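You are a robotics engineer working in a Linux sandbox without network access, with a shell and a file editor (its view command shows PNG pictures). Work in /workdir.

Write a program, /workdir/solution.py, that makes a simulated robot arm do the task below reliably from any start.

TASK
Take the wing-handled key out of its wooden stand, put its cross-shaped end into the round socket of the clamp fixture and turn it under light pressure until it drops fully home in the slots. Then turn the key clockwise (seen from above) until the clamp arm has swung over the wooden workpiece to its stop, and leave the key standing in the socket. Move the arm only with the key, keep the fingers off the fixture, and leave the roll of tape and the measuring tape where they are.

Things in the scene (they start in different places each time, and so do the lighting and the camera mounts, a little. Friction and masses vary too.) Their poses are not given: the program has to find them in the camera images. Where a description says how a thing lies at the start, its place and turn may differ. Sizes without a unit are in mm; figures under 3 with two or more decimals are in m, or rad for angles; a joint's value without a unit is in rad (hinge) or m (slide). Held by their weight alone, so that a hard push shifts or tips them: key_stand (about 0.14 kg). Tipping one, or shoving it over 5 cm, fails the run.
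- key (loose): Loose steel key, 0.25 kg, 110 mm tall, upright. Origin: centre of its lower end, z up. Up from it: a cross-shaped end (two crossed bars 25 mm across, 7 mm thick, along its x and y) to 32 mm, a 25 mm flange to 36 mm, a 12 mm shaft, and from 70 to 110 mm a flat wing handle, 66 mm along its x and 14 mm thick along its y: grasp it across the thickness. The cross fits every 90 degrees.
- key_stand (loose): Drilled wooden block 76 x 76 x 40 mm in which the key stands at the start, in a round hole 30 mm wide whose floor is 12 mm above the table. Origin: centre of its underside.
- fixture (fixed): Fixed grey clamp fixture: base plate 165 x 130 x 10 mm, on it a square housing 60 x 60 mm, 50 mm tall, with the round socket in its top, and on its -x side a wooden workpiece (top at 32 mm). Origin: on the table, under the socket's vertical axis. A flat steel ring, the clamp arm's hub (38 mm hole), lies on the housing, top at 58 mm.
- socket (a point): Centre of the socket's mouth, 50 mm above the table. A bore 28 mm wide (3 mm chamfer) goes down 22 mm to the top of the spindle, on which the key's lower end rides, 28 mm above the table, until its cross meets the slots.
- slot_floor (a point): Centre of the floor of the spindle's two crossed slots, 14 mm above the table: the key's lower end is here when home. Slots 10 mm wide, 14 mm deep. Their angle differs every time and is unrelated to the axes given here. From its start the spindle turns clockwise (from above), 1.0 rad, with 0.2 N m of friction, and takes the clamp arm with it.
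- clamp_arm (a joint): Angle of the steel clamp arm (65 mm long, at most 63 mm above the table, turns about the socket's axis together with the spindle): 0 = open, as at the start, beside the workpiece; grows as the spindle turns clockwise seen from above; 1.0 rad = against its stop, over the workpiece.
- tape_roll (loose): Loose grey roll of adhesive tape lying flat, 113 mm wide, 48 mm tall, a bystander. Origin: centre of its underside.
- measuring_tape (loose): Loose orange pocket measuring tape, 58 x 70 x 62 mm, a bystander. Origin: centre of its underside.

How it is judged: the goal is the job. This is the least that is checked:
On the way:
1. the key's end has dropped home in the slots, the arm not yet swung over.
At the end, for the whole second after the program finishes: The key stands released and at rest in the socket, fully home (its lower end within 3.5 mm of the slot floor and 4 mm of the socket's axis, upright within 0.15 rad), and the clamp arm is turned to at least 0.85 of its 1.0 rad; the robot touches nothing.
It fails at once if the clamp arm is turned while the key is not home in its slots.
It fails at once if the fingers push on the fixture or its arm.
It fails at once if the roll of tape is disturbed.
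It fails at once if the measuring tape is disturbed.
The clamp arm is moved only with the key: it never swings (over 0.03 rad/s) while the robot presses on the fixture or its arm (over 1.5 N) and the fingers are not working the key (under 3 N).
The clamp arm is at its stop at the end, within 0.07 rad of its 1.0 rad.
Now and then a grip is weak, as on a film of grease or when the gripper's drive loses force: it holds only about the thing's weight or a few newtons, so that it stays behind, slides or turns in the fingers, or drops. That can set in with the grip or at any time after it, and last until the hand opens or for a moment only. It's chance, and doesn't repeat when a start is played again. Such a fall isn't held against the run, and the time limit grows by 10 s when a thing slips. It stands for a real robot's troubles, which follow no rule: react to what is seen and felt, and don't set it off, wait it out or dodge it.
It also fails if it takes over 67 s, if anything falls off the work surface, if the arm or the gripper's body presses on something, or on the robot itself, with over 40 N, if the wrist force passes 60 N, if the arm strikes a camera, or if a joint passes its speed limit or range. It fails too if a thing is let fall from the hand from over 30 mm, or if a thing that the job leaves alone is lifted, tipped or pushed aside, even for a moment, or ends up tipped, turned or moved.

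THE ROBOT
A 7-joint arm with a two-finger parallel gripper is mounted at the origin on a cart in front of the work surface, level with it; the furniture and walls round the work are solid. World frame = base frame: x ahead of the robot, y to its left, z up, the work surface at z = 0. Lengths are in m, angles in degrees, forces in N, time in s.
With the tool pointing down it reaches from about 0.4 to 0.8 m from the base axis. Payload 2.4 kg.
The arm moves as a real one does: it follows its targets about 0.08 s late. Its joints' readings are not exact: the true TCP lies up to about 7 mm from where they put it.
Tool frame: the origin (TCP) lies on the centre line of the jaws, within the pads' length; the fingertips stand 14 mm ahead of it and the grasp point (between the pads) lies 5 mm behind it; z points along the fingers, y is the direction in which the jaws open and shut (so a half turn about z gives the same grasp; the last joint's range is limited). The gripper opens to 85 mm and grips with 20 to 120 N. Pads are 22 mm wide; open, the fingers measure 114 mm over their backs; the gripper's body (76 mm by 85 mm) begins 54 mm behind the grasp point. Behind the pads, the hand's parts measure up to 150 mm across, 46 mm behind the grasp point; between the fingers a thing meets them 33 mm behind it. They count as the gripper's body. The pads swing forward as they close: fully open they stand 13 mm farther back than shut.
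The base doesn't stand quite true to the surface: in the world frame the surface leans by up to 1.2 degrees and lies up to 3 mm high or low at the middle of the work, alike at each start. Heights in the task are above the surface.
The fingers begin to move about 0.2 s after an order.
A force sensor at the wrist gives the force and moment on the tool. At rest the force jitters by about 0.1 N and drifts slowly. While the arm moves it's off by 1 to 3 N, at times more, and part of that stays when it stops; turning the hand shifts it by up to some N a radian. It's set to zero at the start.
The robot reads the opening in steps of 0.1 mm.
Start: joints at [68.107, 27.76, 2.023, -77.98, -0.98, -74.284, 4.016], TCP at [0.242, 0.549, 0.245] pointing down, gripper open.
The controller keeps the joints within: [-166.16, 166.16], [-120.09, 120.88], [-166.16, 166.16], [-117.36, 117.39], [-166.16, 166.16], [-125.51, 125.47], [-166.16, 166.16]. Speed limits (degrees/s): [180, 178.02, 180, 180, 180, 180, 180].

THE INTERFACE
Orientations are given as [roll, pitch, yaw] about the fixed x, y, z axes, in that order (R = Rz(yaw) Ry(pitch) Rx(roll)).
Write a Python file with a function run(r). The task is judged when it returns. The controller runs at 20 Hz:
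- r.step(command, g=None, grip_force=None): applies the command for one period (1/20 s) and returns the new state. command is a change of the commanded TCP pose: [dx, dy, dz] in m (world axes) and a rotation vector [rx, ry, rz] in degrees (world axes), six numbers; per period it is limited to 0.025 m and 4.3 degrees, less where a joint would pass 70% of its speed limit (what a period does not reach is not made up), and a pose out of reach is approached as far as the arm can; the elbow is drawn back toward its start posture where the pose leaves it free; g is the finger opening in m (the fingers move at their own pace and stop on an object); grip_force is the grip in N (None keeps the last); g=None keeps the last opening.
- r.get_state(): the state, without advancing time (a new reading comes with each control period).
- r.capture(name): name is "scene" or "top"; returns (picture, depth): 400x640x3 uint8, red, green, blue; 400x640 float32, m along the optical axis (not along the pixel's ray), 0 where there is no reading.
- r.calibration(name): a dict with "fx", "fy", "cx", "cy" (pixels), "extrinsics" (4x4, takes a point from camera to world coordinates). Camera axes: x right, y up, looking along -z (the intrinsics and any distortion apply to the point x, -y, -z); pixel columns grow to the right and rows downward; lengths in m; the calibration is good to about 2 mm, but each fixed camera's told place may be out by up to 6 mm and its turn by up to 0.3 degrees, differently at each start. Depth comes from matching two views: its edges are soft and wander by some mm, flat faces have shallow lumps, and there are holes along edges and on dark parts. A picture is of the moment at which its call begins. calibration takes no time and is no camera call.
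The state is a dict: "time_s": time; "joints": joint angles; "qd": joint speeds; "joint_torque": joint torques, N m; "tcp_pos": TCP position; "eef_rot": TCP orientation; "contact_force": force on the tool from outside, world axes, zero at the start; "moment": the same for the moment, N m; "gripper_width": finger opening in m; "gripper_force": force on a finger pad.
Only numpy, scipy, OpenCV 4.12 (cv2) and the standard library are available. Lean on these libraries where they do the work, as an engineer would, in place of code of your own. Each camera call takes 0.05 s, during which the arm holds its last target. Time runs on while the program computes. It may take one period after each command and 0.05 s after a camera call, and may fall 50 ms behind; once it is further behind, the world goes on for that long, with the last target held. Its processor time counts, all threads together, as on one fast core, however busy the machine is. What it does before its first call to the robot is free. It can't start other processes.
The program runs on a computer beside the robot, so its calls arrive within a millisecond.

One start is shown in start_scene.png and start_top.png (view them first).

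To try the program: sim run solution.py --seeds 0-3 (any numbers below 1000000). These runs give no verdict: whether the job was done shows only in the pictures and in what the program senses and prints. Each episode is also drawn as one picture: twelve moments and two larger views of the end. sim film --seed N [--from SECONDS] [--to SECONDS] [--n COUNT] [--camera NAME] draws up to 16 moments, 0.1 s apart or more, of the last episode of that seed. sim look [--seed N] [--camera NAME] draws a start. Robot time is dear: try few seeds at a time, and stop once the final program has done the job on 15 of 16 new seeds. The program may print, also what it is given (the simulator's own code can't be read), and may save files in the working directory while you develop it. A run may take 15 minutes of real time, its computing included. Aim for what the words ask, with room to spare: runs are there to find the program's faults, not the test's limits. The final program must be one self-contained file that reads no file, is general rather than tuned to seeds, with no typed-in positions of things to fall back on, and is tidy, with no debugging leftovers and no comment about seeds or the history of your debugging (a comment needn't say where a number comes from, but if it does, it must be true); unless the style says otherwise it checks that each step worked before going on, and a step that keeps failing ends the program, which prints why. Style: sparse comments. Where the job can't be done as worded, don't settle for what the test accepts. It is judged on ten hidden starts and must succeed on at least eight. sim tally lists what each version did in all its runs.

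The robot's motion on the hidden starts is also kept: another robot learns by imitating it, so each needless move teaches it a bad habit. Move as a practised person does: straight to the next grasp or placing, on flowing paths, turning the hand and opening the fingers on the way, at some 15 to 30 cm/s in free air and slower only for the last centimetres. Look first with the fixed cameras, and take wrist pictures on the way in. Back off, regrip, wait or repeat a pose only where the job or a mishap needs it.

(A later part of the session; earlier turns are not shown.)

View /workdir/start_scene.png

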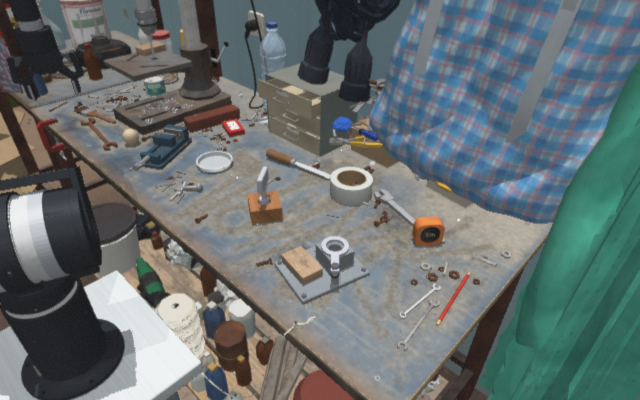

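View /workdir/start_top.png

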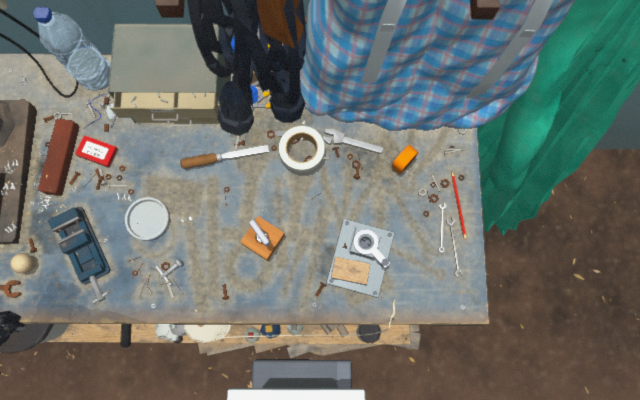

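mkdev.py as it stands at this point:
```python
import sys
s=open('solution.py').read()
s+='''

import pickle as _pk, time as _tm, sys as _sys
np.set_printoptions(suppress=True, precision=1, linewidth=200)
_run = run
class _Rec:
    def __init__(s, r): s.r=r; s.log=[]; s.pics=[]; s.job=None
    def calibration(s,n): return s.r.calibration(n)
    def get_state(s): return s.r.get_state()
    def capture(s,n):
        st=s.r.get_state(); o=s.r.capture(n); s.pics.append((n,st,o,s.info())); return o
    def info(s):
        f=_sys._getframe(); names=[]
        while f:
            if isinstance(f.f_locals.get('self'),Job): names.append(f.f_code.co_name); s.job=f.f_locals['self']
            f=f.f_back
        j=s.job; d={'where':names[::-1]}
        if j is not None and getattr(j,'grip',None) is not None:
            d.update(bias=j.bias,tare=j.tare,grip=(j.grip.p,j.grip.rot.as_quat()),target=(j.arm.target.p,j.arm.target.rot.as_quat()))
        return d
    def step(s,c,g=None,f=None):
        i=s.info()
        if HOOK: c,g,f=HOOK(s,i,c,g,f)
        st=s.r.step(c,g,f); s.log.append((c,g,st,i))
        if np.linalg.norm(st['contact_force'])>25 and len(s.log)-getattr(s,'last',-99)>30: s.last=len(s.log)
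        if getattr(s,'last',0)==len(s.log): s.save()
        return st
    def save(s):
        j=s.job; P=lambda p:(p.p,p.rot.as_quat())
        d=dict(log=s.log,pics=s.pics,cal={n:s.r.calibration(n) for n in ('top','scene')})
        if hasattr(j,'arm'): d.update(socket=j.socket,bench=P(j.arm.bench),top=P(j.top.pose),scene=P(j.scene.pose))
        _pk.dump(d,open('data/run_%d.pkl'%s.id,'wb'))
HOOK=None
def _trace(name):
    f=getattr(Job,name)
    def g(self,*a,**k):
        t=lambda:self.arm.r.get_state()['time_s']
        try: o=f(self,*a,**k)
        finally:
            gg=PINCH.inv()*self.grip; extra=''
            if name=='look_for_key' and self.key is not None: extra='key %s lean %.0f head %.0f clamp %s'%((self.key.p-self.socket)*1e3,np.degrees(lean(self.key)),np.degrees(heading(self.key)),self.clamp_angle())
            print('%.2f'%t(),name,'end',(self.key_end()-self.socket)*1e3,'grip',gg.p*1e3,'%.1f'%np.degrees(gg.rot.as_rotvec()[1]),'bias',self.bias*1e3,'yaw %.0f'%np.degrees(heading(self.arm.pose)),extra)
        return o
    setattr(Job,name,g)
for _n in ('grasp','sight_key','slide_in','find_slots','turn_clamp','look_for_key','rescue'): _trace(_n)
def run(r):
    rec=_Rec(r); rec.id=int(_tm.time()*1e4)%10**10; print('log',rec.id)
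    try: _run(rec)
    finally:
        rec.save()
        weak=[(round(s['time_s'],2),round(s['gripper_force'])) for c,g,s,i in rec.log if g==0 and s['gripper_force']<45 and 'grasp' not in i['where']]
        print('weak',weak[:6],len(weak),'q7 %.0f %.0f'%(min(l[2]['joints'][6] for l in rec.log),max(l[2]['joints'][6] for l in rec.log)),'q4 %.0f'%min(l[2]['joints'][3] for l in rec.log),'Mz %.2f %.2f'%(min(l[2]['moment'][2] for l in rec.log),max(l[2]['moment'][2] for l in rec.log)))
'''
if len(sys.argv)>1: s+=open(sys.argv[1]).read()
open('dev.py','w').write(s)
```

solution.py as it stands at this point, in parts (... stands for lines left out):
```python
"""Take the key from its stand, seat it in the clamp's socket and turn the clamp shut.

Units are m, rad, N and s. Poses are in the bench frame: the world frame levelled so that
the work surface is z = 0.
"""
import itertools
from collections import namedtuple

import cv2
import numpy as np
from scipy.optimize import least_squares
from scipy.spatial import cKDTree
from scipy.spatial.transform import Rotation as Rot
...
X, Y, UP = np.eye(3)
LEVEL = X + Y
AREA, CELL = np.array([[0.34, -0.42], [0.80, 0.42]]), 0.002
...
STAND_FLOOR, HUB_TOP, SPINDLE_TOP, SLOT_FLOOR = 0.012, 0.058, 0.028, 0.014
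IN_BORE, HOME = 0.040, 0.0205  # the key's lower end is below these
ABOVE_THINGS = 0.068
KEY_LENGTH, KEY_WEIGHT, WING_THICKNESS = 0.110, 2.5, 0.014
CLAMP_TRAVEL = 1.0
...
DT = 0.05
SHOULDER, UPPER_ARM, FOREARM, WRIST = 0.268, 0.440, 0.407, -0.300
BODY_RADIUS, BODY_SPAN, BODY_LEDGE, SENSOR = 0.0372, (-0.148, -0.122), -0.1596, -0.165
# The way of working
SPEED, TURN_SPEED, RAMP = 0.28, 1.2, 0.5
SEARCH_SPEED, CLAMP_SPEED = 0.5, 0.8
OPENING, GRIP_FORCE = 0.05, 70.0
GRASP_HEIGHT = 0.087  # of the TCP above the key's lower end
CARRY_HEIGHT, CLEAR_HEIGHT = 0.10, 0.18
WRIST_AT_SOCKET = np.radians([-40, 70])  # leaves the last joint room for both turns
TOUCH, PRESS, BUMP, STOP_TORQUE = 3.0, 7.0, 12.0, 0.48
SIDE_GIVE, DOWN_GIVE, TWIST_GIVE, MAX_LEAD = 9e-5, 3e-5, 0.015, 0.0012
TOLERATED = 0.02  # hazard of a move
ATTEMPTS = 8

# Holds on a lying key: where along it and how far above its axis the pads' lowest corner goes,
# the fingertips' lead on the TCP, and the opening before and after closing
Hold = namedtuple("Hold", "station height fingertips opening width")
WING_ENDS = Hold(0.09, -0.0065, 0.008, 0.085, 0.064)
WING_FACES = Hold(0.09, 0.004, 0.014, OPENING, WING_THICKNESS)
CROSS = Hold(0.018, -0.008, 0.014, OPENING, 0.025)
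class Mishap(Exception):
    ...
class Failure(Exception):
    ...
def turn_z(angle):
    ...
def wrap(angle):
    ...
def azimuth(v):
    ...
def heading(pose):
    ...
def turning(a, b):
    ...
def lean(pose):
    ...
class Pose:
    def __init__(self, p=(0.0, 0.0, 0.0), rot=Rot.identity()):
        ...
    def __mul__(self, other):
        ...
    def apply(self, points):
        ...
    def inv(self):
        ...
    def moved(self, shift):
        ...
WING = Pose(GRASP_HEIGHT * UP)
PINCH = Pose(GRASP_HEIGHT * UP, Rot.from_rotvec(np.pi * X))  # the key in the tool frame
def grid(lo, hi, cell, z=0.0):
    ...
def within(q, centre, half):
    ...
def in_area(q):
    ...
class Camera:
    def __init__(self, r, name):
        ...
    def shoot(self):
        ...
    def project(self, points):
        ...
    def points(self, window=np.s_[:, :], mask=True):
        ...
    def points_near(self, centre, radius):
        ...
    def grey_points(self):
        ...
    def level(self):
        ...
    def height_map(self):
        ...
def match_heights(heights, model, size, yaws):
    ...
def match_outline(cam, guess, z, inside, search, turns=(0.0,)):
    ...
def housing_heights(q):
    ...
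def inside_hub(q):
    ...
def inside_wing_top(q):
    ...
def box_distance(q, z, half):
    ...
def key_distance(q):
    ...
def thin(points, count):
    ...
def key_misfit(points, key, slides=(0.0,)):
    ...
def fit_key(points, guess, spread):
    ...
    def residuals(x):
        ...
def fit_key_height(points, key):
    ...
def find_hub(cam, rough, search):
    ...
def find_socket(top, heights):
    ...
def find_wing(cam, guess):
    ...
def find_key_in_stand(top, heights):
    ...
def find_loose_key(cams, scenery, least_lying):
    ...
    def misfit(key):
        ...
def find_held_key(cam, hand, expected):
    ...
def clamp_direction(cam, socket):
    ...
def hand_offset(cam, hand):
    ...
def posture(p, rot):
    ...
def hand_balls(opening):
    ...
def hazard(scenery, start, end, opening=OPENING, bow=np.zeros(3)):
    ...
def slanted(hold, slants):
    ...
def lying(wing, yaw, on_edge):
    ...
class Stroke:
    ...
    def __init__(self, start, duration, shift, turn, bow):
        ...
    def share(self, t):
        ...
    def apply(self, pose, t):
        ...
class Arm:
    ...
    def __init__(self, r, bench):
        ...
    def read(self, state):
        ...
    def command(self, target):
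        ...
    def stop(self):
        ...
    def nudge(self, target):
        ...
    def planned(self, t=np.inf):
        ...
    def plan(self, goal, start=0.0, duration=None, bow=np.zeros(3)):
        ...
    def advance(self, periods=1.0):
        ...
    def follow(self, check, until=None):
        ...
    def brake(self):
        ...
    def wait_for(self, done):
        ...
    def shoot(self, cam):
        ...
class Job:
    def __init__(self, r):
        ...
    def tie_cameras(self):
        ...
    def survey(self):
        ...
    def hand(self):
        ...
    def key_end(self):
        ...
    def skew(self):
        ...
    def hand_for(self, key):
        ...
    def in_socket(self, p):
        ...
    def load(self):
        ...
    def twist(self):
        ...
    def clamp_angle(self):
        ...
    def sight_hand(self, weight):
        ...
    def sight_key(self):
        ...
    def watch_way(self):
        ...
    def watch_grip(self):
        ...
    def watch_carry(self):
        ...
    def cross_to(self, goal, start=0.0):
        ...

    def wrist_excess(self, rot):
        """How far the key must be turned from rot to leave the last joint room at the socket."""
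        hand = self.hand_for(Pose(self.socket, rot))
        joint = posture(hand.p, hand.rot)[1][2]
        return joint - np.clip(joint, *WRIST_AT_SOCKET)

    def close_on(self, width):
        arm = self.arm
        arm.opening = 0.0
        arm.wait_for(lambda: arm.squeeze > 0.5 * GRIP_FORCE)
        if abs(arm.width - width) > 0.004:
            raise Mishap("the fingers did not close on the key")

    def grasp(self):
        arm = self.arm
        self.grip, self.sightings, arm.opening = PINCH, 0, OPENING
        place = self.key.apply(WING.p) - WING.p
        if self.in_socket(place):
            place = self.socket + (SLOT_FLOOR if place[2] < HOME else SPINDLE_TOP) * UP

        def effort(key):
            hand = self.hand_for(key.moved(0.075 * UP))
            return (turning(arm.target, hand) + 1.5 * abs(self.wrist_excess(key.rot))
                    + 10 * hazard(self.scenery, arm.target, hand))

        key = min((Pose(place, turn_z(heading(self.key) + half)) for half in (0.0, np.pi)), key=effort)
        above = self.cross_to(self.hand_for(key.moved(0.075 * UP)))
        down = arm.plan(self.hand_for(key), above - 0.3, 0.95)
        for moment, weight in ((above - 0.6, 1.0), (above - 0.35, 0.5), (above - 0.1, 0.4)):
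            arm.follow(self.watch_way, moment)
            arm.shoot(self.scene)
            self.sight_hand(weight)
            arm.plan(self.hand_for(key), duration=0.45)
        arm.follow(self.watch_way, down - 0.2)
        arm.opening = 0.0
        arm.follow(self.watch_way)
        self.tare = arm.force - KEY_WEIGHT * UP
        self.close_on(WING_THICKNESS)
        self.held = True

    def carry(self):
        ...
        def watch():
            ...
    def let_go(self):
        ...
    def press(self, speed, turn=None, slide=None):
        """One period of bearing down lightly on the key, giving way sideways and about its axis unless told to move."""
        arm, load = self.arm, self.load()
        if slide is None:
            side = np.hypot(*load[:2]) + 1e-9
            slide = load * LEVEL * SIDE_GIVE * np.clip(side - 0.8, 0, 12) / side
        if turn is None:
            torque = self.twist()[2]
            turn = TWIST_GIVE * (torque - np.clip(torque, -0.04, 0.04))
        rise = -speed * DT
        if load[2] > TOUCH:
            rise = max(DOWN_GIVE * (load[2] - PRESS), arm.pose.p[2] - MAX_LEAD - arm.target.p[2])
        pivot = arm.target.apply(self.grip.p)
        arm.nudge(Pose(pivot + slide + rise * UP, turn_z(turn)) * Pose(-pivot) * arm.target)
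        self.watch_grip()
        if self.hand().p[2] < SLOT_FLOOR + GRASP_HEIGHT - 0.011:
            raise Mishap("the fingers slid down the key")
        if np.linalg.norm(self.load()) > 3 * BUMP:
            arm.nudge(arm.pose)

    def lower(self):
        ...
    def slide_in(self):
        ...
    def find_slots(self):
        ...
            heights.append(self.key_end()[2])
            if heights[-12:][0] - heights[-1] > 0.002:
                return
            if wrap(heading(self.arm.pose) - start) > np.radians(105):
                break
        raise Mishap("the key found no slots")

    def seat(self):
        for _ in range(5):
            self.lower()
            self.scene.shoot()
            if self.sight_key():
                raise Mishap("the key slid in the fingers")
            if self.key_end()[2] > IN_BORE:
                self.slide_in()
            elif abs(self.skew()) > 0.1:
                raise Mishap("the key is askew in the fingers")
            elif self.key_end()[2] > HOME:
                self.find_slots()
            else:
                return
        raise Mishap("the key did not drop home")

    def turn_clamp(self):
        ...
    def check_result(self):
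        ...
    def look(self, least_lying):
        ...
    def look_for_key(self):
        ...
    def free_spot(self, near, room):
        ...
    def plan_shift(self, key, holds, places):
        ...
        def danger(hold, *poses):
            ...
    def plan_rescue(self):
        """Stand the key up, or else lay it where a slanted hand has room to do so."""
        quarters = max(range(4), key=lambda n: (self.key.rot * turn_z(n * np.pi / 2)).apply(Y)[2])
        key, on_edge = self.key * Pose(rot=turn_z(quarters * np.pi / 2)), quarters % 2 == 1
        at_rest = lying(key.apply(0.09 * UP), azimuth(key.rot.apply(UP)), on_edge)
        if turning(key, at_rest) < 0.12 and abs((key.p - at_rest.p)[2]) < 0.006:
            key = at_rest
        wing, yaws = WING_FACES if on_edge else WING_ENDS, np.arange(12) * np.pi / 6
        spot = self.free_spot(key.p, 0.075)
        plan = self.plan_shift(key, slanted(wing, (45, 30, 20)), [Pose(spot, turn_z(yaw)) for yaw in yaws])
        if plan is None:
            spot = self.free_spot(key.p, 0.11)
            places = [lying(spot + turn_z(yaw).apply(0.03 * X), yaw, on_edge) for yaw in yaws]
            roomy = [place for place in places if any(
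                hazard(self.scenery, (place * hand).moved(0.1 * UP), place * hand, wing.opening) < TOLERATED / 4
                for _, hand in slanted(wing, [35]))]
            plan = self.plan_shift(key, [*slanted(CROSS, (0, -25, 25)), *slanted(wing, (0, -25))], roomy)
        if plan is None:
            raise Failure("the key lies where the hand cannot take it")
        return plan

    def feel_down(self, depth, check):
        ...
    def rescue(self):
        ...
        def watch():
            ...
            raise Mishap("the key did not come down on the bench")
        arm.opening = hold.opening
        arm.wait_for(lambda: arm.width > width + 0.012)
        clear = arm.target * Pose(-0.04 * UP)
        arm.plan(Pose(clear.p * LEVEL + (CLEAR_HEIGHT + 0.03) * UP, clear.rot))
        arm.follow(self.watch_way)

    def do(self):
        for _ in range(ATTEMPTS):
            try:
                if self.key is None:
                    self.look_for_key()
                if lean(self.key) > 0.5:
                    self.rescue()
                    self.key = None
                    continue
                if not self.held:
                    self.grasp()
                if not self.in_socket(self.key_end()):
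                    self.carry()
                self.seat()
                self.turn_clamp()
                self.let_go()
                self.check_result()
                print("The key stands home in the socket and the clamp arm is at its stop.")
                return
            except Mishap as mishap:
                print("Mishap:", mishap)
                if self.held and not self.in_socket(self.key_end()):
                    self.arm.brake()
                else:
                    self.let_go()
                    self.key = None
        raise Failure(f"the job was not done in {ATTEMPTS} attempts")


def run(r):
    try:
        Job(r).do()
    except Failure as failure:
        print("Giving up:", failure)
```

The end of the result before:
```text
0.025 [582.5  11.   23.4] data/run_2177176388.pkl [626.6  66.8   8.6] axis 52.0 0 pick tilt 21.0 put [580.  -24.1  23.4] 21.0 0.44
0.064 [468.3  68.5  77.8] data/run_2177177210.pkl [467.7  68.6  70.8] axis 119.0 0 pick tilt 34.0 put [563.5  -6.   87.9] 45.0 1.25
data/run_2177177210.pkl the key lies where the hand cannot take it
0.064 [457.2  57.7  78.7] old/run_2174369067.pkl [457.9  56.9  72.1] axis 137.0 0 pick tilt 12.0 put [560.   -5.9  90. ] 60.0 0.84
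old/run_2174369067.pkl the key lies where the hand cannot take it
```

```bash
cd /workdir; python3 - <<'E'
s=open('solution.py').read()
a=s.index("        if turning(key, at_rest)"); b=s.index("        if plan is None:\n            spot = self.free_spot(key.p, 0.11)")
s=s[:a]+'''        wing, yaws = WING_FACES if on_edge else WING_ENDS, np.arange(12) * np.pi / 6
        holds, plan = list(slanted(CROSS, (0, -25, 25))), None
        if turning(key, at_rest) < 0.15 and abs((key.p - at_rest.p)[2]) < 0.007:
            key, spot = at_rest, self.free_spot(key.p, 0.075)
            plan = self.plan_shift(key, slanted(wing, (45, 30, 20)), [Pose(spot, turn_z(yaw)) for yaw in yaws])
            holds += slanted(wing, (0, -25))
'''+s[b:]
s=s.replace("[*slanted(CROSS, (0, -25, 25)), *slanted(wing, (0, -25))], roomy)","holds, roomy)")
open('solution.py','w').write(s)
def mk(name,cond,n,g):
    open(name,'w').write(f'''
_st={{'n':0}}
def HOOK(s,i,c,g,f):
    j=s.job; w=i['where']
    if _st['n']==0 and ({cond}): _st['n']=1; print('fault at %.2f'%s.r.get_state()['time_s'])
    if 0<_st['n']<={n} and g==0:
        _st['n']+=1; return c,{g},20
    return c,g,f
''')
mk('hC.py',"'close_on' in w",12,0.017)
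mk('hD.py',"'carry' in w and np.hypot(*(j.key_end()-j.socket)[:2])<.12",2,0.0142)
mk('hE.py',"'lower' in w and j.key_end()[2]<.046",3,0.016)
mk('hF.py',"'turn_clamp' in w and j.twist()[2]>.2",999,0.022)
E
mv data/run_* old/; i=20; for h in C D E F; do python3 mkdev.py h$h.py; cp dev.py dev$h.py; sim run dev$h.py --seeds $i-$i; i=$((i+1)); done
```

```text
seed 20: ran (15.71 s, 0.26 s of it while the program computed)
  peaks (forces smoothed over 0.04 s; joint_speed as a share of its limit): {'wrist_N': 13.25, 'joint_speed': 0.22}
  printed:
    log 2179341424
    fault at 4.53
    5.38 grasp end [ 116.8 -295.9   12.5] grip [0. 0. 0.] 0.0 bias [-3.3 -8.9  5.6] yaw -57 
    7.08 sight_key end [ 27.1 -67.6  98.8] grip [-1.8  0.   0. ] 0.0 bias [-2.  -8.2  3.7] yaw -57 
    7.33 sight_key end [  5.4 -11.5 100.6] grip [-2.1  0.   1.4] 0.0 bias [-1.5 -7.9  3.7] yaw -57 
    7.58 sight_key end [ 1.6  0.6 99.9] grip [-1.5  0.   1.4] 0.0 bias [-1.4 -7.9  3.7] yaw -57 
    9.68 sight_key end [ 0.1  0.6 28.6] grip [-1.5  0.   1. ] 0.0 bias [-1.4 -7.9  3.7] yaw -57 
    10.22 find_slots end [-0.4  1.3 26.1] grip [-1.5  0.   1. ] 0.0 bias [-1.4 -7.9  3.7] yaw -48 
    11.07 sight_key end [-0.5  0.9 14.5] grip [-1.5  0.   0.7] 0.0 bias [-1.4 -7.9  3.7] yaw -48 
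    13.28 turn_clamp end [-1.5  2.5 14.5] grip [-1.5  0.   0.7] 0.0 bias [-1.4 -7.9  3.7] yaw -113 
    14.41 look_for_key end [-1.4  1.8 94.4] grip [-1.5  0.   0.7] 0.0 bias [-1.5 -8.4  3.6] yaw -112 key [ 0.7  3.3 14.8] lean 2 head 68 clamp 0.8986339672649271
    The key stands home in the socket and the clamp arm is at its stop.
    weak [] 0 q7 4 119 q4 -109 Mz -0.01 0.78
seed 20 drawn, picture: /workdir/pics/film_43_20.png
1 run
seed 21: ran (14.93 s, 0.28 s of it while the program computed)
  peaks (forces smoothed over 0.04 s; joint_speed as a share of its limit): {'wrist_N': 13.0, 'joint_speed': 0.23}
  printed:
    log 2179846292
    3.62 grasp end [ 43.4 175.3  12.2] grip [0. 0. 0.] 0.0 bias [ 2.5 -0.8  7.9] yaw 59 
    fault at 4.62
    4.87 sight_key end [ 13.1  60.4 100.3] grip [0.5 0.  0.8] 0.0 bias [ 1.2 -0.5  7.3] yaw 41 
    5.12 sight_key end [-2.   5.9 82.4] grip [ -3.2   0.  -17.2] 0.0 bias [ 1.6 -1.1  7.3] yaw 33 
    5.37 sight_key end [-2.2 -3.  81.1] grip [ -3.3   0.  -17.7] 0.0 bias [ 1.6 -1.1  7.3] yaw 32 
    7.37 sight_key end [ 0.6  0.1 30.5] grip [ -3.3   0.  -17.7] 0.0 bias [ 1.6 -1.1  7.3] yaw 32 
    9.57 find_slots end [-0.   0.7 28.1] grip [ -3.3   0.  -17.7] 0.0 bias [ 1.6 -1.1  7.3] yaw 88 
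    10.42 sight_key end [-0.1  0.2 17. ] grip [ -3.3  -0.  -17.3] 0.0 bias [ 1.6 -1.1  7.3] yaw 88 
    12.52 turn_clamp end [-0.1  0.9 16.9] grip [ -3.3  -0.  -17.3] 0.0 bias [ 1.6 -1.1  7.3] yaw 23 
    13.63 look_for_key end [-1.1  0.7 76.5] grip [ -3.3  -0.  -17.3] 0.0 bias [ 0.7 -1.   7.2] yaw 24 key [ 4.1  2.1 15.3] lean 2 head 29 clamp 0.9084424537289042
    The key stands home in the socket and the clamp arm is at its stop.
    weak [(4.92, 0)] 1 q7 -93 4 q4 -109 Mz -0.04 0.70
seed 21 drawn, picture: /workdir/pics/film_44_21.png
1 run
seed 22: ran (17.55 s, 0.65 s of it while the program computed)
  peaks (forces smoothed over 0.04 s; joint_speed as a share of its limit): {'wrist_N': 12.25, 'joint_speed': 0.23}
  printed:
    log 2180246495
    4.67 grasp end [  81.8 -232.5   12.3] grip [0. 0. 0.] 0.0 bias [-4.2 -5.5 -1. ] yaw 2 
    6.12 sight_key end [ 25.9 -67.7 100.4] grip [ 1.5 -0.   0.8] 0.0 bias [-3.2 -4.6 -1.7] yaw 2 
    6.38 sight_key end [  7.5 -12.7 100.5] grip [ 2.9 -0.   0.8] 0.0 bias [-3.1 -5.5 -1.7] yaw 2 
    6.62 sight_key end [ 2.4 -0.2 98.4] grip [ 3.4 -0.   0.8] 0.0 bias [-3.1 -5.4 -1.7] yaw 2 
    fault at 7.78
    8.32 sight_key end [ 0.6  0.2 28.4] grip [ 3.4  0.  -8.2] 0.0 bias [-3.1 -5.4 -1.7] yaw 2 
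    Mishap: the key slid in the fingers
    9.64 look_for_key end [ 2.   0.5 84.8] grip [ 3.4  0.  -8.2] 0.0 bias [-1.6 -5.5 -1.9] yaw 2 key [-1.7  2.3 26.4] lean 2 head 1 clamp 0.0360997697218437
    11.14 grasp end [ 0.7  0.3 28.6] grip [0. 0. 0.] 0.0 bias [-0.5 -5.3 -1.6] yaw 1 
    11.34 sight_key end [ 0.6  0.3 27.8] grip [ 0.   0.  -0.8] 0.0 bias [-0.5 -5.3 -1.6] yaw 1 
    12.24 find_slots end [ 0.3  1.  25.2] grip [ 0.   0.  -0.8] 0.0 bias [-0.5 -5.3 -1.6] yaw 20 
    13.09 sight_key end [ 0.4  0.3 13.4] grip [ 0.   0.  -1.2] 0.0 bias [-0.5 -5.3 -1.6] yaw 20 
    15.04 turn_clamp end [ 1.3  0.4 13.3] grip [ 0.   0.  -1.2] 0.0 bias [-0.5 -5.3 -1.6] yaw -43 
    16.25 look_for_key end [ 0.6  1.1 92.2] grip [ 0.   0.  -1.2] 0.0 bias [-1.2 -5.1 -2.2] yaw -42 key [-0.9  1.8 12.6] lean 1 head 139 clamp 0.8908050293927072
    The key stands home in the socket and the clamp arm is at its stop.
    weak [(8.03, 0), (8.07, 0), (8.12, 0)] 3 q7 -21 53 q4 -106 Mz -0.02 0.68
seed 22 drawn, picture: /workdir/pics/film_45_22.png
1 run
seed 23: stopped at 36.30 s: the program stopped with an error, or used up its computing time (36.3 s, 1.65 s of it while the program computed)
  peaks (forces smoothed over 0.04 s; joint_speed as a share of its limit): {'wrist_N': 9.58, 'joint_speed': 0.3}
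  printed:
    Traceback (most recent call last):
      File "/workdir/devF.py", line 1033, in run
        rec.save()
        ~~~~~~~~^^
      File "/workdir/devF.py", line 1015, in save
        _pk.dump(d,open('data/run_%d.pkl'%s.id,'wb'))
        ~~~~~~~~^^^^^^^^^^^^^^^^^^^^^^^^^^^^^^^^^^^^^
    OSError: [Errno 27] File too large
    log 2180958616
    3.41 grasp end [-77.8 323.9  12.3] grip [0. 0. 0.] 0.0 bias [ 1.2 -6.5  1.8] yaw 14 
    5.26 sight_key end [-45.   53.9 101.4] grip [-3.   0.   0.1] 0.0 bias [-0.6 -7.4  2.1] yaw 14 
    5.51 sight_key end [-12.1   4.4 100.8] grip [-3.2  0.   0.1] 0.0 bias [-0.6 -7.4  2.1] yaw 14 
    5.76 sight_key end [-1.4 -0.3 98.2] grip [-2.8  0.   0.1] 0.0 bias [-0.6 -7.4  2.1] yaw 14 
    7.91 sight_key end [ 0.5  0.2 28.6] grip [-2.8  0.   0.1] 0.0 bias [-0.6 -7.4  2.1] yaw 14 
    8.36 find_slots end [-0.6  0.8 26.4] grip [-2.8  0.   0.1] 0.0 bias [-0.6 -7.4  2.1] yaw 24 
    9.36 sight_key end [ 0.2  0.4 15.3] grip [-2.8  0.   0.4] 0.0 bias [-0.6 -7.4  2.1] yaw 24 
    fault at 9.66
    9.91 turn_clamp end [-0.3  0.6 14.8] grip [-2.8  0.   0.4] 0.0 bias [-0.6 -7.4  2.1] yaw 7 
    Mishap: the key turned in the fingers
    11.26 look_for_key end [-0.4  0.4 94.6] grip [-2.8  0.   0.4] 0.0 bias [-1.3 -7.8  1.5] yaw 4 key [ 3.9 -0.9 14.3] lean 2 head 12 clamp 0.11258554637191764
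    13.65 grasp end [ 0.3  0.4 14.3] grip [0. 0. 0.] 0.0 bias [-2.2 -8.   2. ] yaw 12 
    Mishap: the fingers did not close on the key
    14.96 look_for_key end [ 1.   0.4 93.6] grip [0. 0. 0.] 0.0 bias [-2. -8.  2.] yaw 12 key [ 4.2 -3.  14.5] lean 3 head 12 clamp 0.1070726518573708
    17.23 grasp end [ 0.1  0.1 14.2] grip [0. 0. 0.] 0.0 bias [-2.1 -7.9  1.9] yaw 12 
    Mishap: the fingers did not close on the key
    18.52 look_for_key end [ 1.4  0.2 93.7] grip [0. 0. 0.] 0.0 bias [-1.5 -7.9  1.8] yaw 12 key [ 2.5 -2.6 14.4] lean 2 head 12 clamp 0.0897696166253481
    20.82 grasp end [ 0.2  0.3 14.4] grip [0. 0. 0.] 0.0 bias [-2.1 -7.8  1.8] yaw 12 
    Mishap: the fingers did not close on the key
    22.13 look_for_key end [ 1.2  0.4 93.3] grip [0. 0. 0.] 0.0 bias [-1.7 -7.6  1.5] yaw 12 key [ 3.2 -2.2 13.5] lean 2 head 10 clamp 0.1006037709706642
    24.43 grasp end [ 0.2  0.1 14.4] grip [0. 0. 0.] 0.0 bias [-1.9 -7.9  1.8] yaw 10 
    Mishap: the fingers did not close on the key
    25.73 look_for_key end [ 0.7  0.6 94. ] grip [0. 0. 0.] 0.0 bias [-2.  -7.6  2. ] yaw 10 key [ 1.7 -0.5 13.5] lean 1 head 10 clamp 0.10531427868294685
    28.02 grasp end [ 0.2  0.3 14.3] grip [0. 0. 0.] 0.0 bias [-1.8 -8.   1.9] yaw 10 
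    Mishap: the fingers did not close on the key
    29.32 look_for_key end [ 0.6  0.4 93.8] grip [0. 0. 0.] 0.0 bias [-2.  -7.7  2. ] yaw 10 key [ 4.2 -2.8 14.6] lean 3 head 10 clamp 0.10014686043030885
    31.62 grasp end [ 0.2  0.4 14.4] grip [0. 0. 0.] 0.0 bias [-1.8 -8.1  2.2] yaw 10 
    Mishap: the fingers did not close on the key
    32.92 look_for_key end [ 0.5  0.7 93.6] grip [0. 0. 0.] 0.0 bias [-2.2 -7.6  2.2] yaw 10 key [ 2.9 -1.6 14. ] lean 2 head 10 clamp 0.10224629539409591
    35.20 grasp end [ 0.2  0.4 14.3] grip [0. 0. 0.] 0.0 bias [-2.1 -7.4  2.1] yaw 10 
    Mishap: the fingers did not close on the key
    Giving up: the job was not done in 8 attempts
seed 23 drawn, picture: /workdir/pics/film_46_23.png
1 run
```

```bash
cd /workdir; rm -f data/run_2180958616.pkl; python3 - <<'E'
s=open('solution.py').read()
s=s.replace("from collections import namedtuple","from collections import Counter, namedtuple")
s=s.replace("7.0, 12.0, 0.48","7.0, 14.0, 0.48").replace("> 3 * BUMP:","> 2.5 * BUMP:")
s=s.replace('''    def seat(self):
        for _ in range(5):''','''    def seat(self):
        home = HOME
        for _ in range(5):''')
s=s.replace('''            elif self.key_end()[2] > HOME:
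                self.find_slots()
''','''            elif self.key_end()[2] > home:
                if self.key_end()[2] > SPINDLE_TOP - 0.004:
                    home = max(self.key_end()[2] - 0.010, SLOT_FLOOR + 0.003)
                self.find_slots()
''')
a=s.index("    def close_on"); b=s.index("    def grasp(")
s=s[:a]+'''    def close_on(self, width):
        arm = self.arm
        arm.opening, widths = 0.0, []
        while arm.squeeze < 0.5 * GRIP_FORCE and len(widths) < 20:
            arm.advance()
            widths.append(arm.width)
            if len(widths) > 7 and widths[-2] - widths[-1] < 0.0003:
                break
        if abs(arm.width - width) > 0.004:
            raise Mishap("the fingers did not close on the key")
        if arm.squeeze < 0.2 * GRIP_FORCE:
            raise Mishap("the grip is weak")

'''+s[b:]
a=s.index("    def do(self)"); b=s.index("def run(r)")
s=s[:a]+'''    def attempt(self):
        """Take the job up from where the key is; returns whether it is done."""
        if self.key is None:
            self.look_for_key()
        if lean(self.key) > 0.5:
            self.rescue()
            self.key = None
            return False
        if not self.held:
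            self.grasp()
        if not self.in_socket(self.key_end()):
            self.carry()
        self.seat()
        self.turn_clamp()
        self.let_go()
        self.check_result()
        return True

    def do(self):
        mishaps = Counter()
        for _ in range(ATTEMPTS):
            try:
                if self.attempt():
                    return
            except Mishap as mishap:
                print("Mishap:", mishap)
                if self.held and not self.in_socket(self.key_end()):
                    self.arm.brake()
                else:
                    self.let_go()
                    self.key = None
                mishaps[str(mishap)] += 1
                if mishaps[str(mishap)] > 3:
                    raise Failure(f"again and again {mishap}")
        raise Failure(f"the job was not done in {ATTEMPTS} attempts")


def run(r):
    try:
        Job(r).do()
    except Failure as failure:
        print("Giving up:", failure)
    else:
        print("Done: the key stands home in the socket and the clamp arm is at its stop.")
'''
open('solution.py','w').write(s)
s=open('hF.py').read().replace("    if 0<_st","    if _st['n']>0 and g>0: _st['n']=9999\n    if 0<_st"); open('hF.py','w').write(s)
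s=open('hC.py').read().replace("'close_on' in w","'close_on' in w and j.arm.width<.016 or 'carry' in w").replace("<=12","<=8"); open('hC.py','w').write(s)
s=open('mkdev.py').read().replace("s.pics.append((n,st,o,s.info()))","len(s.pics)<24 and s.pics.append((n,st,o,s.info()))"); open('mkdev.py','w').write(s)
E
mv data/run_* old/; i=23; for h in F C; do python3 mkdev.py h$h.py; cp dev.py dev$h.py; sim run dev$h.py --seeds $i-$i; i=$((i+1)); done; sed -n '/^class Job/,$p' solution.py
```

```text
seed 23: ran (16.76 s, 0.46 s of it while the program computed)
  peaks (forces smoothed over 0.04 s; joint_speed as a share of its limit): {'wrist_N': 9.38, 'joint_speed': 0.27}
  printed:
    log 2182757281
    3.34 grasp end [-77.8 323.9  12.3] grip [0. 0. 0.] 0.0 bias [ 0.9 -6.5  1.7] yaw 14 
    5.14 sight_key end [-44.3  54.3 102. ] grip [-1.9  0.   0.8] 0.0 bias [-1.2 -7.3  1.8] yaw 14 
    5.39 sight_key end [-11.6   4.4 101.3] grip [-2.3 -0.   0.8] 0.0 bias [-1.1 -7.6  1.8] yaw 14 
    5.64 sight_key end [-1.6 -0.5 98.3] grip [-2.1 -0.   0.8] 0.0 bias [-1.1 -7.4  1.8] yaw 14 
    7.74 sight_key end [ 0.5  0.3 29.1] grip [-2.1 -0.   0.8] 0.0 bias [-1.1 -7.4  1.8] yaw 14 
    8.19 find_slots end [-0.4  0.8 27.1] grip [-2.1 -0.   0.8] 0.0 bias [-1.1 -7.4  1.8] yaw 24 
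    9.19 sight_key end [ 0.1  0.4 15.8] grip [-2.1  0.   1.2] 0.0 bias [-1.1 -7.4  1.8] yaw 24 
    fault at 9.49
    9.74 turn_clamp end [ 0.1  0.6 15.3] grip [-2.1  0.   1.2] 0.0 bias [-1.1 -7.4  1.8] yaw 7 
    Mishap: the key turned in the fingers
    11.07 look_for_key end [-0.2  1.  95.6] grip [-2.1  0.   1.2] 0.0 bias [-2.  -7.2  1.4] yaw 4 key [ 4.1 -2.3 14.9] lean 2 head 10 clamp 0.11023950372465041
    12.71 grasp end [ 0.5  0.6 14.5] grip [0. 0. 0.] 0.0 bias [-2.5 -7.6  2.1] yaw 10 
    12.91 sight_key end [ 0.4  0.6 15.3] grip [0.  0.  0.8] 0.0 bias [-2.5 -7.6  2.1] yaw 10 
    14.31 turn_clamp end [ 0.  -0.2 15.1] grip [0.  0.  0.8] 0.0 bias [-2.5 -7.6  2.1] yaw -42 
    15.46 look_for_key end [ 1.2  0.2 94.2] grip [0.  0.  0.8] 0.0 bias [-1.5 -7.9  1.3] yaw -40 key [ 3.2 -2.3 12.2] lean 1 head 142 clamp 0.8232589747427088
    Done: the key stands home in the socket and the clamp arm is at its stop.
    weak [] 0 q7 -28 34 q4 -89 Mz -0.02 1.31
seed 23 drawn, picture: /workdir/pics/film_47_23.png
1 run
seed 24: ran (17.35 s, 0.55 s of it while the program computed)
  peaks (forces smoothed over 0.04 s; joint_speed as a share of its limit): {'wrist_N': 10.09, 'joint_speed': 0.26}
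  printed:
    log 2183395005
    fault at 4.31
    4.46 grasp end [ -55.4 -257.4   12.4] grip [0. 0. 0.] 0.0 bias [-5.6  2.2 -4.4] yaw 4 
    Mishap: the key slipped out of the fingers
    5.93 look_for_key end [ -54.8 -251.2   95.5] grip [0. 0. 0.] 0.0 bias [-6.3  3.  -4.3] yaw 4 key [ -53.  -262.6   11.9] lean 3 head 4 clamp -0.009501552559923354
    7.43 grasp end [ -54.5 -258.3   11.8] grip [0. 0. 0.] 0.0 bias [-6.4  3.3 -4.5] yaw 4 
    8.98 sight_key end [-12.5 -63.3 101.5] grip [-0.9 -0.   0. ] 0.0 bias [-4.6  2.5 -4.1] yaw 4 
    9.23 sight_key end [ -1.9  -9.3 100.8] grip [-1.4 -0.  -0.4] 0.0 bias [-4.6  2.7 -4.1] yaw 4 
    9.48 sight_key end [-0.1  0.8 98.3] grip [-1.7 -0.  -0.7] 0.0 bias [-4.6  2.9 -4.1] yaw 4 
    12.78 sight_key end [ 0.   0.5 13.9] grip [-1.7 -0.  -0.4] 0.0 bias [-4.6  2.9 -4.1] yaw 4 
    14.83 turn_clamp end [-2.4  0.8 13.9] grip [-1.7 -0.  -0.4] 0.0 bias [-4.6  2.9 -4.1] yaw -63 
    16.05 look_for_key end [-0.5  0.4 92.9] grip [-1.7 -0.  -0.4] 0.0 bias [-3.1  2.2 -4.8] yaw -63 key [ 4.1 -3.1 11.9] lean 2 head 119 clamp 0.9116366544613834
    Done: the key stands home in the socket and the clamp arm is at its stop.
    weak [(4.76, 0), (4.81, 0), (4.86, 0), (4.91, 0), (4.96, 0), (5.01, 0)] 10 q7 -28 73 q4 -109 Mz -0.05 0.72
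seed 24 drawn, picture: /workdir/pics/film_48_24.png
1 run
class Job:
    def __init__(self, r):
        self.cams = self.top, self.scene = Camera(r, "top"), Camera(r, "scene")
        heights = self.top.height_map()
        self.socket = find_socket(self.top, heights)
        self.key = find_key_in_stand(self.top, heights)
        self.clamp_open = clamp_direction(self.top, self.socket)
        if self.clamp_open is None:
            raise Failure("the top camera does not show the clamp arm")
        self.tie_cameras()
        self.scenery = self.survey()
        benches = [cam.told * cam.pose.inv() for cam in self.cams]
        self.arm = Arm(r, Pose(np.mean([b.p for b in benches], 0), Rot.concatenate([b.rot for b in benches]).mean()))
        self.bias = np.zeros(3)  # from the hand's pose as read to its pose as seen
        self.grip, self.held, self.sightings = PINCH, False, 0
        self.tare = np.zeros(3)

    def tie_cameras(self):
        """Shift and turn the scene camera so that it sees socket and key where the top camera does."""
        scene = self.scene
        scene.pose = scene.pose.moved(self.socket - find_hub(scene, self.socket, 0.022))
        turn = wrap(azimuth(self.key.p - self.socket) - azimuth(find_wing(scene, self.key).p - self.socket))
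        scene.pose = Pose(self.socket, turn_z(np.clip(turn, -0.01, 0.01))) * Pose(-self.socket) * scene.pose

    def survey(self):
        """Everything on and over the bench except the key."""
        points = np.vstack([cam.points() for cam in self.cams])
        points = points[within(points, (0.62, 0.0), (0.28, 0.55)) & (points[:, 2] > 0.006) & (points[:, 2] < 0.7)]
        on_key = within(points, self.key.p[:2], 0.05) & (points[:, 2] > 0.045) & (points[:, 2] < 0.14)
        return cKDTree(points[~on_key], balanced_tree=False)

    # What is known of the hand and the key in it

    def hand(self):
        return self.arm.pose.moved(self.bias)

    def key_end(self):
        return self.hand().apply(self.grip.p)

    def skew(self):
        return (PINCH.inv() * self.grip).rot.as_rotvec()[1]

    def hand_for(self, key):
        return (key * self.grip.inv()).moved(-self.bias)

    def in_socket(self, p):
        return p[2] < IN_BORE and np.hypot(*(p - self.socket)[:2]) < 0.02

    def load(self):
        """Force on the key from what it touches."""
        return self.arm.force - self.tare

    def twist(self):
        """Moment on the key about its lower end."""
        return self.arm.moment - np.cross(self.key_end() - self.hand().apply(SENSOR * UP), self.load())

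    def clamp_angle(self):
        direction = clamp_direction(self.scene, self.socket)
        return None if direction is None else wrap(self.clamp_open - direction)

    def sight_hand(self, weight):
        offset = hand_offset(self.scene, self.hand())
        if offset is not None:
            self.bias = self.bias + weight * offset

    def sight_key(self):
        """Refine the grip from the last picture; returns whether the key has slipped in the fingers."""
        hand = self.hand()
        expected = hand * self.grip
        seen = find_held_key(self.scene, hand, expected)
        if seen is None:
            if self.arm.squeeze < 0.3 * GRIP_FORCE:
                self.held = False
                raise Mishap("the key is no longer in the hand")
            return False
        change = expected.inv() * seen
        tip = change.rot.as_rotvec()[1]
        if expected.p[2] < IN_BORE:
            change, tip = Pose(change.p * UP), 0.0
        slipped = abs(change.p[2]) > 0.005 or abs(tip) > 0.09
        if slipped:
            self.sightings = 0
        weight = 1.0 if slipped else max(1 / (self.sightings + 1.25), 0.35)
        self.sightings += 1
        if abs(self.skew() + tip) < 0.07:
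            tip = -self.skew()
        self.bias = self.bias + expected.rot.apply(weight * np.clip(change.p, -0.004, 0.004) * Y)
        self.grip = self.grip * Pose(weight * change.p * (X + UP), Rot.from_rotvec(weight * tip * Y))
        return slipped

    def watch_way(self):
        if np.linalg.norm(self.arm.force) > BUMP:
            self.arm.nudge(self.arm.pose)
            raise Mishap("the hand met something on its way")

    def watch_grip(self):
        if self.arm.width < 0.009:
            self.held = False
            raise Mishap("the key slipped out of the fingers")
        if self.arm.squeeze < 0.6 * GRIP_FORCE:
            self.sightings = 0

    def watch_carry(self):
        self.watch_grip()
        self.watch_way()

    # Moves in free air

    def cross_to(self, goal, start=0.0):
        """Plan a stroke that bows toward or away from the robot only as far as it must."""
        end = self.arm.planned()
        outward = turn_z(azimuth(end.p + goal.p)).apply(X)
        best = (np.inf, None)
        for size in (0.0, 0.02, -0.02, 0.04, -0.04, 0.06, 0.08):
            if best[0] > 0.15 * abs(size):
                cost = hazard(self.scenery, end, goal, bow=size * outward) + 0.15 * abs(size)
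                best = min(best, (cost, size))
        return self.arm.plan(goal, start, bow=best[1] * outward)

    def wrist_excess(self, rot):
        """How far the key must be turned from rot to leave the last joint room at the socket."""
        hand = self.hand_for(Pose(self.socket, rot))
        joint = posture(hand.p, hand.rot)[1][2]
        return joint - np.clip(joint, *WRIST_AT_SOCKET)

    def close_on(self, width):
        arm = self.arm
        arm.opening, widths = 0.0, []
        while arm.squeeze < 0.5 * GRIP_FORCE and len(widths) < 20:
            arm.advance()
            widths.append(arm.width)
            if len(widths) > 7 and widths[-2] - widths[-1] < 0.0003:
                break
        if abs(arm.width - width) > 0.004:
            raise Mishap("the fingers did not close on the key")
        if arm.squeeze < 0.2 * GRIP_FORCE:
            raise Mishap("the grip is weak")

    def grasp(self):
        arm = self.arm
        self.grip, self.sightings, arm.opening = PINCH, 0, OPENING
        place = self.key.apply(WING.p) - WING.p
        if self.in_socket(place):
            place = self.socket + (SLOT_FLOOR if place[2] < HOME else SPINDLE_TOP) * UP

        def effort(key):
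            hand = self.hand_for(key.moved(0.075 * UP))
            return (turning(arm.target, hand) + 1.5 * abs(self.wrist_excess(key.rot))
                    + 10 * hazard(self.scenery, arm.target, hand))

        key = min((Pose(place, turn_z(heading(self.key) + half)) for half in (0.0, np.pi)), key=effort)
        above = self.cross_to(self.hand_for(key.moved(0.075 * UP)))
        down = arm.plan(self.hand_for(key), above - 0.3, 0.95)
        for moment, weight in ((above - 0.6, 1.0), (above - 0.35, 0.5), (above - 0.1, 0.4)):
            arm.follow(self.watch_way, moment)
            arm.shoot(self.scene)
            self.sight_hand(weight)
            arm.plan(self.hand_for(key), duration=0.45)
        arm.follow(self.watch_way, down - 0.2)
        arm.opening = 0.0
        arm.follow(self.watch_way)
        self.tare = arm.force - KEY_WEIGHT * UP
        self.close_on(WING_THICKNESS)
        self.held = True

    def carry(self):
        """Lift the key, bring it over the socket and down to the hub, checking the grip on the way."""
        arm = self.arm
        rot = turn_z(heading(self.hand() * self.grip))
        rot = turn_z(self.wrist_excess(rot)) * rot
        mouth = Pose(self.socket + (HUB_TOP + 0.002) * UP, rot)
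        lifted = arm.plan(arm.target.moved((CARRY_HEIGHT - self.key_end()[2]) * UP))
        above = self.cross_to(self.hand_for(Pose(self.socket + CARRY_HEIGHT * UP, rot)), lifted - 0.35)
        forces = []

        def watch():
            self.watch_carry()
            forces.append(arm.force)

        down = None
        for moment in (above - 0.5, above - 0.25, above):
            arm.follow(watch, max(moment, lifted - 0.1))
            arm.shoot(self.scene)
            if down is None:
                self.sight_hand(0.7)
            slipped = self.sight_key()
            if down is None:
                arm.plan(self.hand_for(mouth.moved(0.04 * UP)), duration=0.5)
                down = arm.plan(self.hand_for(mouth), max(above - 0.25, arm.clock + 0.2), 0.85)
            else:
                down = max(down, arm.plan(self.hand_for(mouth), duration=0.7 if slipped else 0.45) + 0.15)
        arm.follow(watch, down - 0.15)
        arm.stop()
        self.tare = np.median(forces[-8:], 0)

    def let_go(self):
        arm = self.arm
        arm.brake()
        arm.opening, self.held = max(arm.opening, OPENING, min(arm.width + 0.02, 0.085)), False
        loose = min(arm.width + 0.012, arm.opening - 0.002)
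        arm.wait_for(lambda: arm.width > loose)
        if self.hand().p[2] < CLEAR_HEIGHT:
            arm.plan(arm.target.moved((CLEAR_HEIGHT - self.hand().p[2]) * UP))
            arm.follow(lambda: None)

    # Moves in contact

    def press(self, speed, turn=None, slide=None):
        """One period of bearing down lightly on the key, giving way sideways and about its axis unless told to move."""
        arm, load = self.arm, self.load()
        if slide is None:
            side = np.hypot(*load[:2]) + 1e-9
            slide = load * LEVEL * SIDE_GIVE * np.clip(side - 0.8, 0, 12) / side
        if turn is None:
            torque = self.twist()[2]
            turn = TWIST_GIVE * (torque - np.clip(torque, -0.04, 0.04))
        rise = -speed * DT
        if load[2] > TOUCH:
            rise = max(DOWN_GIVE * (load[2] - PRESS), arm.pose.p[2] - MAX_LEAD - arm.target.p[2])
        pivot = arm.target.apply(self.grip.p)
        arm.nudge(Pose(pivot + slide + rise * UP, turn_z(turn)) * Pose(-pivot) * arm.target)
        self.watch_grip()
        if self.hand().p[2] < SLOT_FLOOR + GRASP_HEIGHT - 0.011:
            raise Mishap("the fingers slid down the key")
        if np.linalg.norm(self.load()) > 2.5 * BUMP:
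            arm.nudge(arm.pose)

    def lower(self):
        """Lower the key until it stands on something."""
        heights = []
        for _ in range(120):
            z = self.key_end()[2]
            floor = SPINDLE_TOP if z > SPINDLE_TOP - 0.004 else SLOT_FLOOR
            self.press(np.clip(3 * (z - floor), 0.012, 0.024))
            heights = heights + [self.key_end()[2]] if self.load()[2] > TOUCH else []
            if len(heights) >= 3 and heights[-3] - heights[-1] < 0.0002:
                return
        raise Mishap("the key did not come to stand")

    def slide_in(self):
        """The key stands on the socket's rim: slide it away from the point on which it bears."""
        contact = np.zeros(3)
        for _ in range(60):
            load = self.load()
            if load[2] > TOUCH:
                contact = 0.6 * contact + 0.4 * np.cross(UP, self.twist()) / load[2]
                slide = -0.008 * DT * contact / max(np.linalg.norm(contact), 0.003)
            else:
                slide = None
            self.press(0.012, slide=slide)
            if self.key_end()[2] < IN_BORE + 0.003:
                return
            if np.hypot(*load[:2]) > BUMP:
                break
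        raise Mishap("the key did not enter the socket")

    def find_slots(self):
        """Turn anticlockwise, against the spindle's stop, so that the clamp cannot move before the key is home."""
        start, heights = heading(self.arm.pose), [self.key_end()[2]]
        for _ in range(110):
            riding = self.load()[2] > TOUCH and self.twist()[2] > -0.12
            self.press(0.015, SEARCH_SPEED * DT if riding else None)
            heights.append(self.key_end()[2])
            if heights[-12:][0] - heights[-1] > 0.002:
                return
            if wrap(heading(self.arm.pose) - start) > np.radians(105):
                break
        raise Mishap("the key found no slots")

    def seat(self):
        home = HOME
        for _ in range(5):
            self.lower()
            self.scene.shoot()
            if self.sight_key():
                raise Mishap("the key slid in the fingers")
            if self.key_end()[2] > IN_BORE:
                self.slide_in()
            elif abs(self.skew()) > 0.1:
                raise Mishap("the key is askew in the fingers")
            elif self.key_end()[2] > home:
                if self.key_end()[2] > SPINDLE_TOP - 0.004:
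                    home = max(self.key_end()[2] - 0.010, SLOT_FLOOR + 0.003)
                self.find_slots()
            else:
                return
        raise Mishap("the key did not drop home")

    def turn_clamp(self):
        arm = self.arm
        travel = CLAMP_TRAVEL - max(self.clamp_angle() or 0.0, 0.0)
        if travel > 0.85 * CLAMP_TRAVEL:
            travel = CLAMP_TRAVEL
        start, play, turned = heading(arm.pose), 0.0, 0.0
        for i in itertools.count():
            to_go = travel + play - turned
            self.press(0.005, -DT * min(0.2 + 0.15 * i, np.clip(4.0 * to_go, 0.2, CLAMP_SPEED)))
            turned = wrap(start - heading(arm.pose))
            torque = self.twist()[2]
            if torque < 0.12 and turned < 0.3:
                play = turned
            if arm.width > WING_THICKNESS + 0.003:
                raise Mishap("the key turned in the fingers")
            if torque > (STOP_TORQUE if to_go < 0.25 else 1.6 * STOP_TORQUE):
                break
            if turned > CLAMP_TRAVEL + 0.5 or i > 150:
                raise Mishap("the clamp arm's stop was not felt")
        arm.opening = OPENING
        for _ in range(3):
            self.press(0.0)

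    def check_result(self):
        self.look_for_key()
        if not self.in_socket(self.key.apply(WING.p) - WING.p) or self.key.p[2] > HOME:
            raise Mishap("the key does not stand home in the socket")
        angle = self.clamp_angle()
        if angle is not None and angle < CLAMP_TRAVEL - 0.3:
            raise Mishap("the clamp arm is not at its stop")

    # After a mishap

    def look(self, least_lying):
        for cam in self.cams:
            cam.shoot()
        if lean(self.hand()) > 2.7:
            self.sight_hand(0.7)
        return find_loose_key(self.cams, self.scenery, least_lying)

    def look_for_key(self):
        arm = self.arm
        self.key = self.look(450)
        for _ in range(3):  # a fallen key may still be moving
            if self.key is None or self.in_socket(self.key.p):
                break
            before, self.key = self.key, self.look(450)
            if self.key is not None and np.linalg.norm(self.key.apply(WING.p) - before.apply(WING.p)) < 0.008:
                break
        if self.key is None:
            aside = turn_z(azimuth(arm.target.p) + 0.5)
            self.cross_to(Pose(aside.apply([0.5, 0.0, 0.22]), turn_z(0.5) * arm.target.rot))
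            arm.follow(self.watch_way)
            self.key = self.look(60)
        if self.key is None:
            raise Failure("the key is nowhere to be seen")

    def free_spot(self, near, room):
        spots = grid(*AREA, 0.02).reshape(-1, 3)
        free = self.scenery.query(spots + 0.035 * UP, k=[30], distance_upper_bound=room)[0][:, 0]
        handy = (abs(np.hypot(spots[:, 0], spots[:, 1]) - 0.53) < 0.06) & (spots[:, 0] > AREA[0, 0] + room)
        cost = np.linalg.norm(spots - near * LEVEL, axis=1) + 20 * np.maximum(room - free, 0) + ~handy
        return spots[np.argmin(cost)]

    def plan_shift(self, key, holds, places):
        """The handiest safe hold and hand poses that bring a lying key to one of the places; None if none is safe."""
        def danger(hold, *poses):
            return sum(hazard(self.scenery, a, b, hold.opening) for a, b in zip(poses, poses[1:]))

        options = []
        for hold, hand in holds:
            pick = key * hand
            raised = Pose(pick.p * LEVEL + 0.16 * UP, pick.rot)
            way_there, way_in = danger(hold, self.hand(), raised), danger(hold, raised, pick)
            for place in places if way_in < TOLERATED else ():
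                put = place * hand
                over = Pose(put.p * LEVEL + 0.165 * UP, put.rot)
                risk = way_in + danger(hold, raised, over, put)
                effort = turning(self.hand(), pick) + turning(pick, put) + 2 * put.rot.apply(UP)[2]
                if risk < TOLERATED:
                    poses = [pose.moved(-self.bias) for pose in (raised, pick, over, put)]
                    options.append((100 * risk + 20 * way_there + effort, (hold, *poses)))
        return min(options, key=lambda option: option[0])[1] if options else None

    def plan_rescue(self):
        """Stand the key up, or else lay it where a slanted hand has room to do so."""
        quarters = max(range(4), key=lambda n: (self.key.rot * turn_z(n * np.pi / 2)).apply(Y)[2])
        key, on_edge = self.key * Pose(rot=turn_z(quarters * np.pi / 2)), quarters % 2 == 1
        at_rest = lying(key.apply(0.09 * UP), azimuth(key.rot.apply(UP)), on_edge)
        wing, yaws = WING_FACES if on_edge else WING_ENDS, np.arange(12) * np.pi / 6
        holds, plan = list(slanted(CROSS, (0, -25, 25))), None
        if turning(key, at_rest) < 0.15 and abs((key.p - at_rest.p)[2]) < 0.007:
            key, spot = at_rest, self.free_spot(key.p, 0.075)
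            plan = self.plan_shift(key, slanted(wing, (45, 30, 20)), [Pose(spot, turn_z(yaw)) for yaw in yaws])
            holds += slanted(wing, (0, -25))
        if plan is None:
            spot = self.free_spot(key.p, 0.11)
            places = [lying(spot + turn_z(yaw).apply(0.03 * X), yaw, on_edge) for yaw in yaws]
            roomy = [place for place in places if any(
                hazard(self.scenery, (place * hand).moved(0.1 * UP), place * hand, wing.opening) < TOLERATED / 4
                for _, hand in slanted(wing, [35]))]
            plan = self.plan_shift(key, holds, roomy)
        if plan is None:
            raise Failure("the key lies where the hand cannot take it")
        return plan

    def feel_down(self, depth, check):
        """Go down slowly by depth at most; returns whether something was touched."""
        arm, free = self.arm, self.arm.force[2]
        for _ in range(round(depth / 0.0008)):
            arm.nudge(arm.target.moved(-0.0008 * UP))
            if arm.force[2] > free + TOUCH + 1:
                arm.nudge(arm.pose)
                return True
            check()
        return False

    def rescue(self):
        arm = self.arm
        hold, raised, pick, over, put = self.plan_rescue()
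        arm.opening = hold.opening
        arm.plan(pick.moved(0.012 * UP), arm.plan(raised) - 0.25, 1.6)
        arm.follow(self.watch_way)
        if self.feel_down(0.012, self.watch_way):
            raise Mishap("a finger came down on something")
        self.close_on(hold.width)
        width = arm.width

        def watch():
            self.watch_way()
            if arm.width < width - 0.006:
                raise Mishap("the key slipped out of the fingers")

        swung = arm.plan(over, arm.plan(raised) - 0.4)
        arm.plan(put.moved(0.01 * UP), swung - 0.2, 1.2)
        arm.follow(watch)
        if not self.feel_down(0.03, watch):
            raise Mishap("the key did not come down on the bench")
        arm.opening = hold.opening
        arm.wait_for(lambda: arm.width > width + 0.012)
        clear = arm.target * Pose(-0.04 * UP)
        arm.plan(Pose(clear.p * LEVEL + (CLEAR_HEIGHT + 0.03) * UP, clear.rot))
        arm.follow(self.watch_way)

    def attempt(self):
        """Take the job up from where the key is; returns whether it is done."""
        if self.key is None:
            self.look_for_key()
        if lean(self.key) > 0.5:
            self.rescue()
            self.key = None
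            return False
        if not self.held:
            self.grasp()
        if not self.in_socket(self.key_end()):
            self.carry()
        self.seat()
        self.turn_clamp()
        self.let_go()
        self.check_result()
        return True

    def do(self):
        mishaps = Counter()
        for _ in range(ATTEMPTS):
            try:
                if self.attempt():
                    return
            except Mishap as mishap:
                print("Mishap:", mishap)
                if self.held and not self.in_socket(self.key_end()):
                    self.arm.brake()
                else:
                    self.let_go()
                    self.key = None
                mishaps[str(mishap)] += 1
                if mishaps[str(mishap)] > 3:
                    raise Failure(f"again and again {mishap}")
        raise Failure(f"the job was not done in {ATTEMPTS} attempts")


def run(r):
    try:
        Job(r).do()
    except Failure as failure:
        print("Giving up:", failure)
    else:
        print("Done: the key stands home in the socket and the clamp arm is at its stop.")
```

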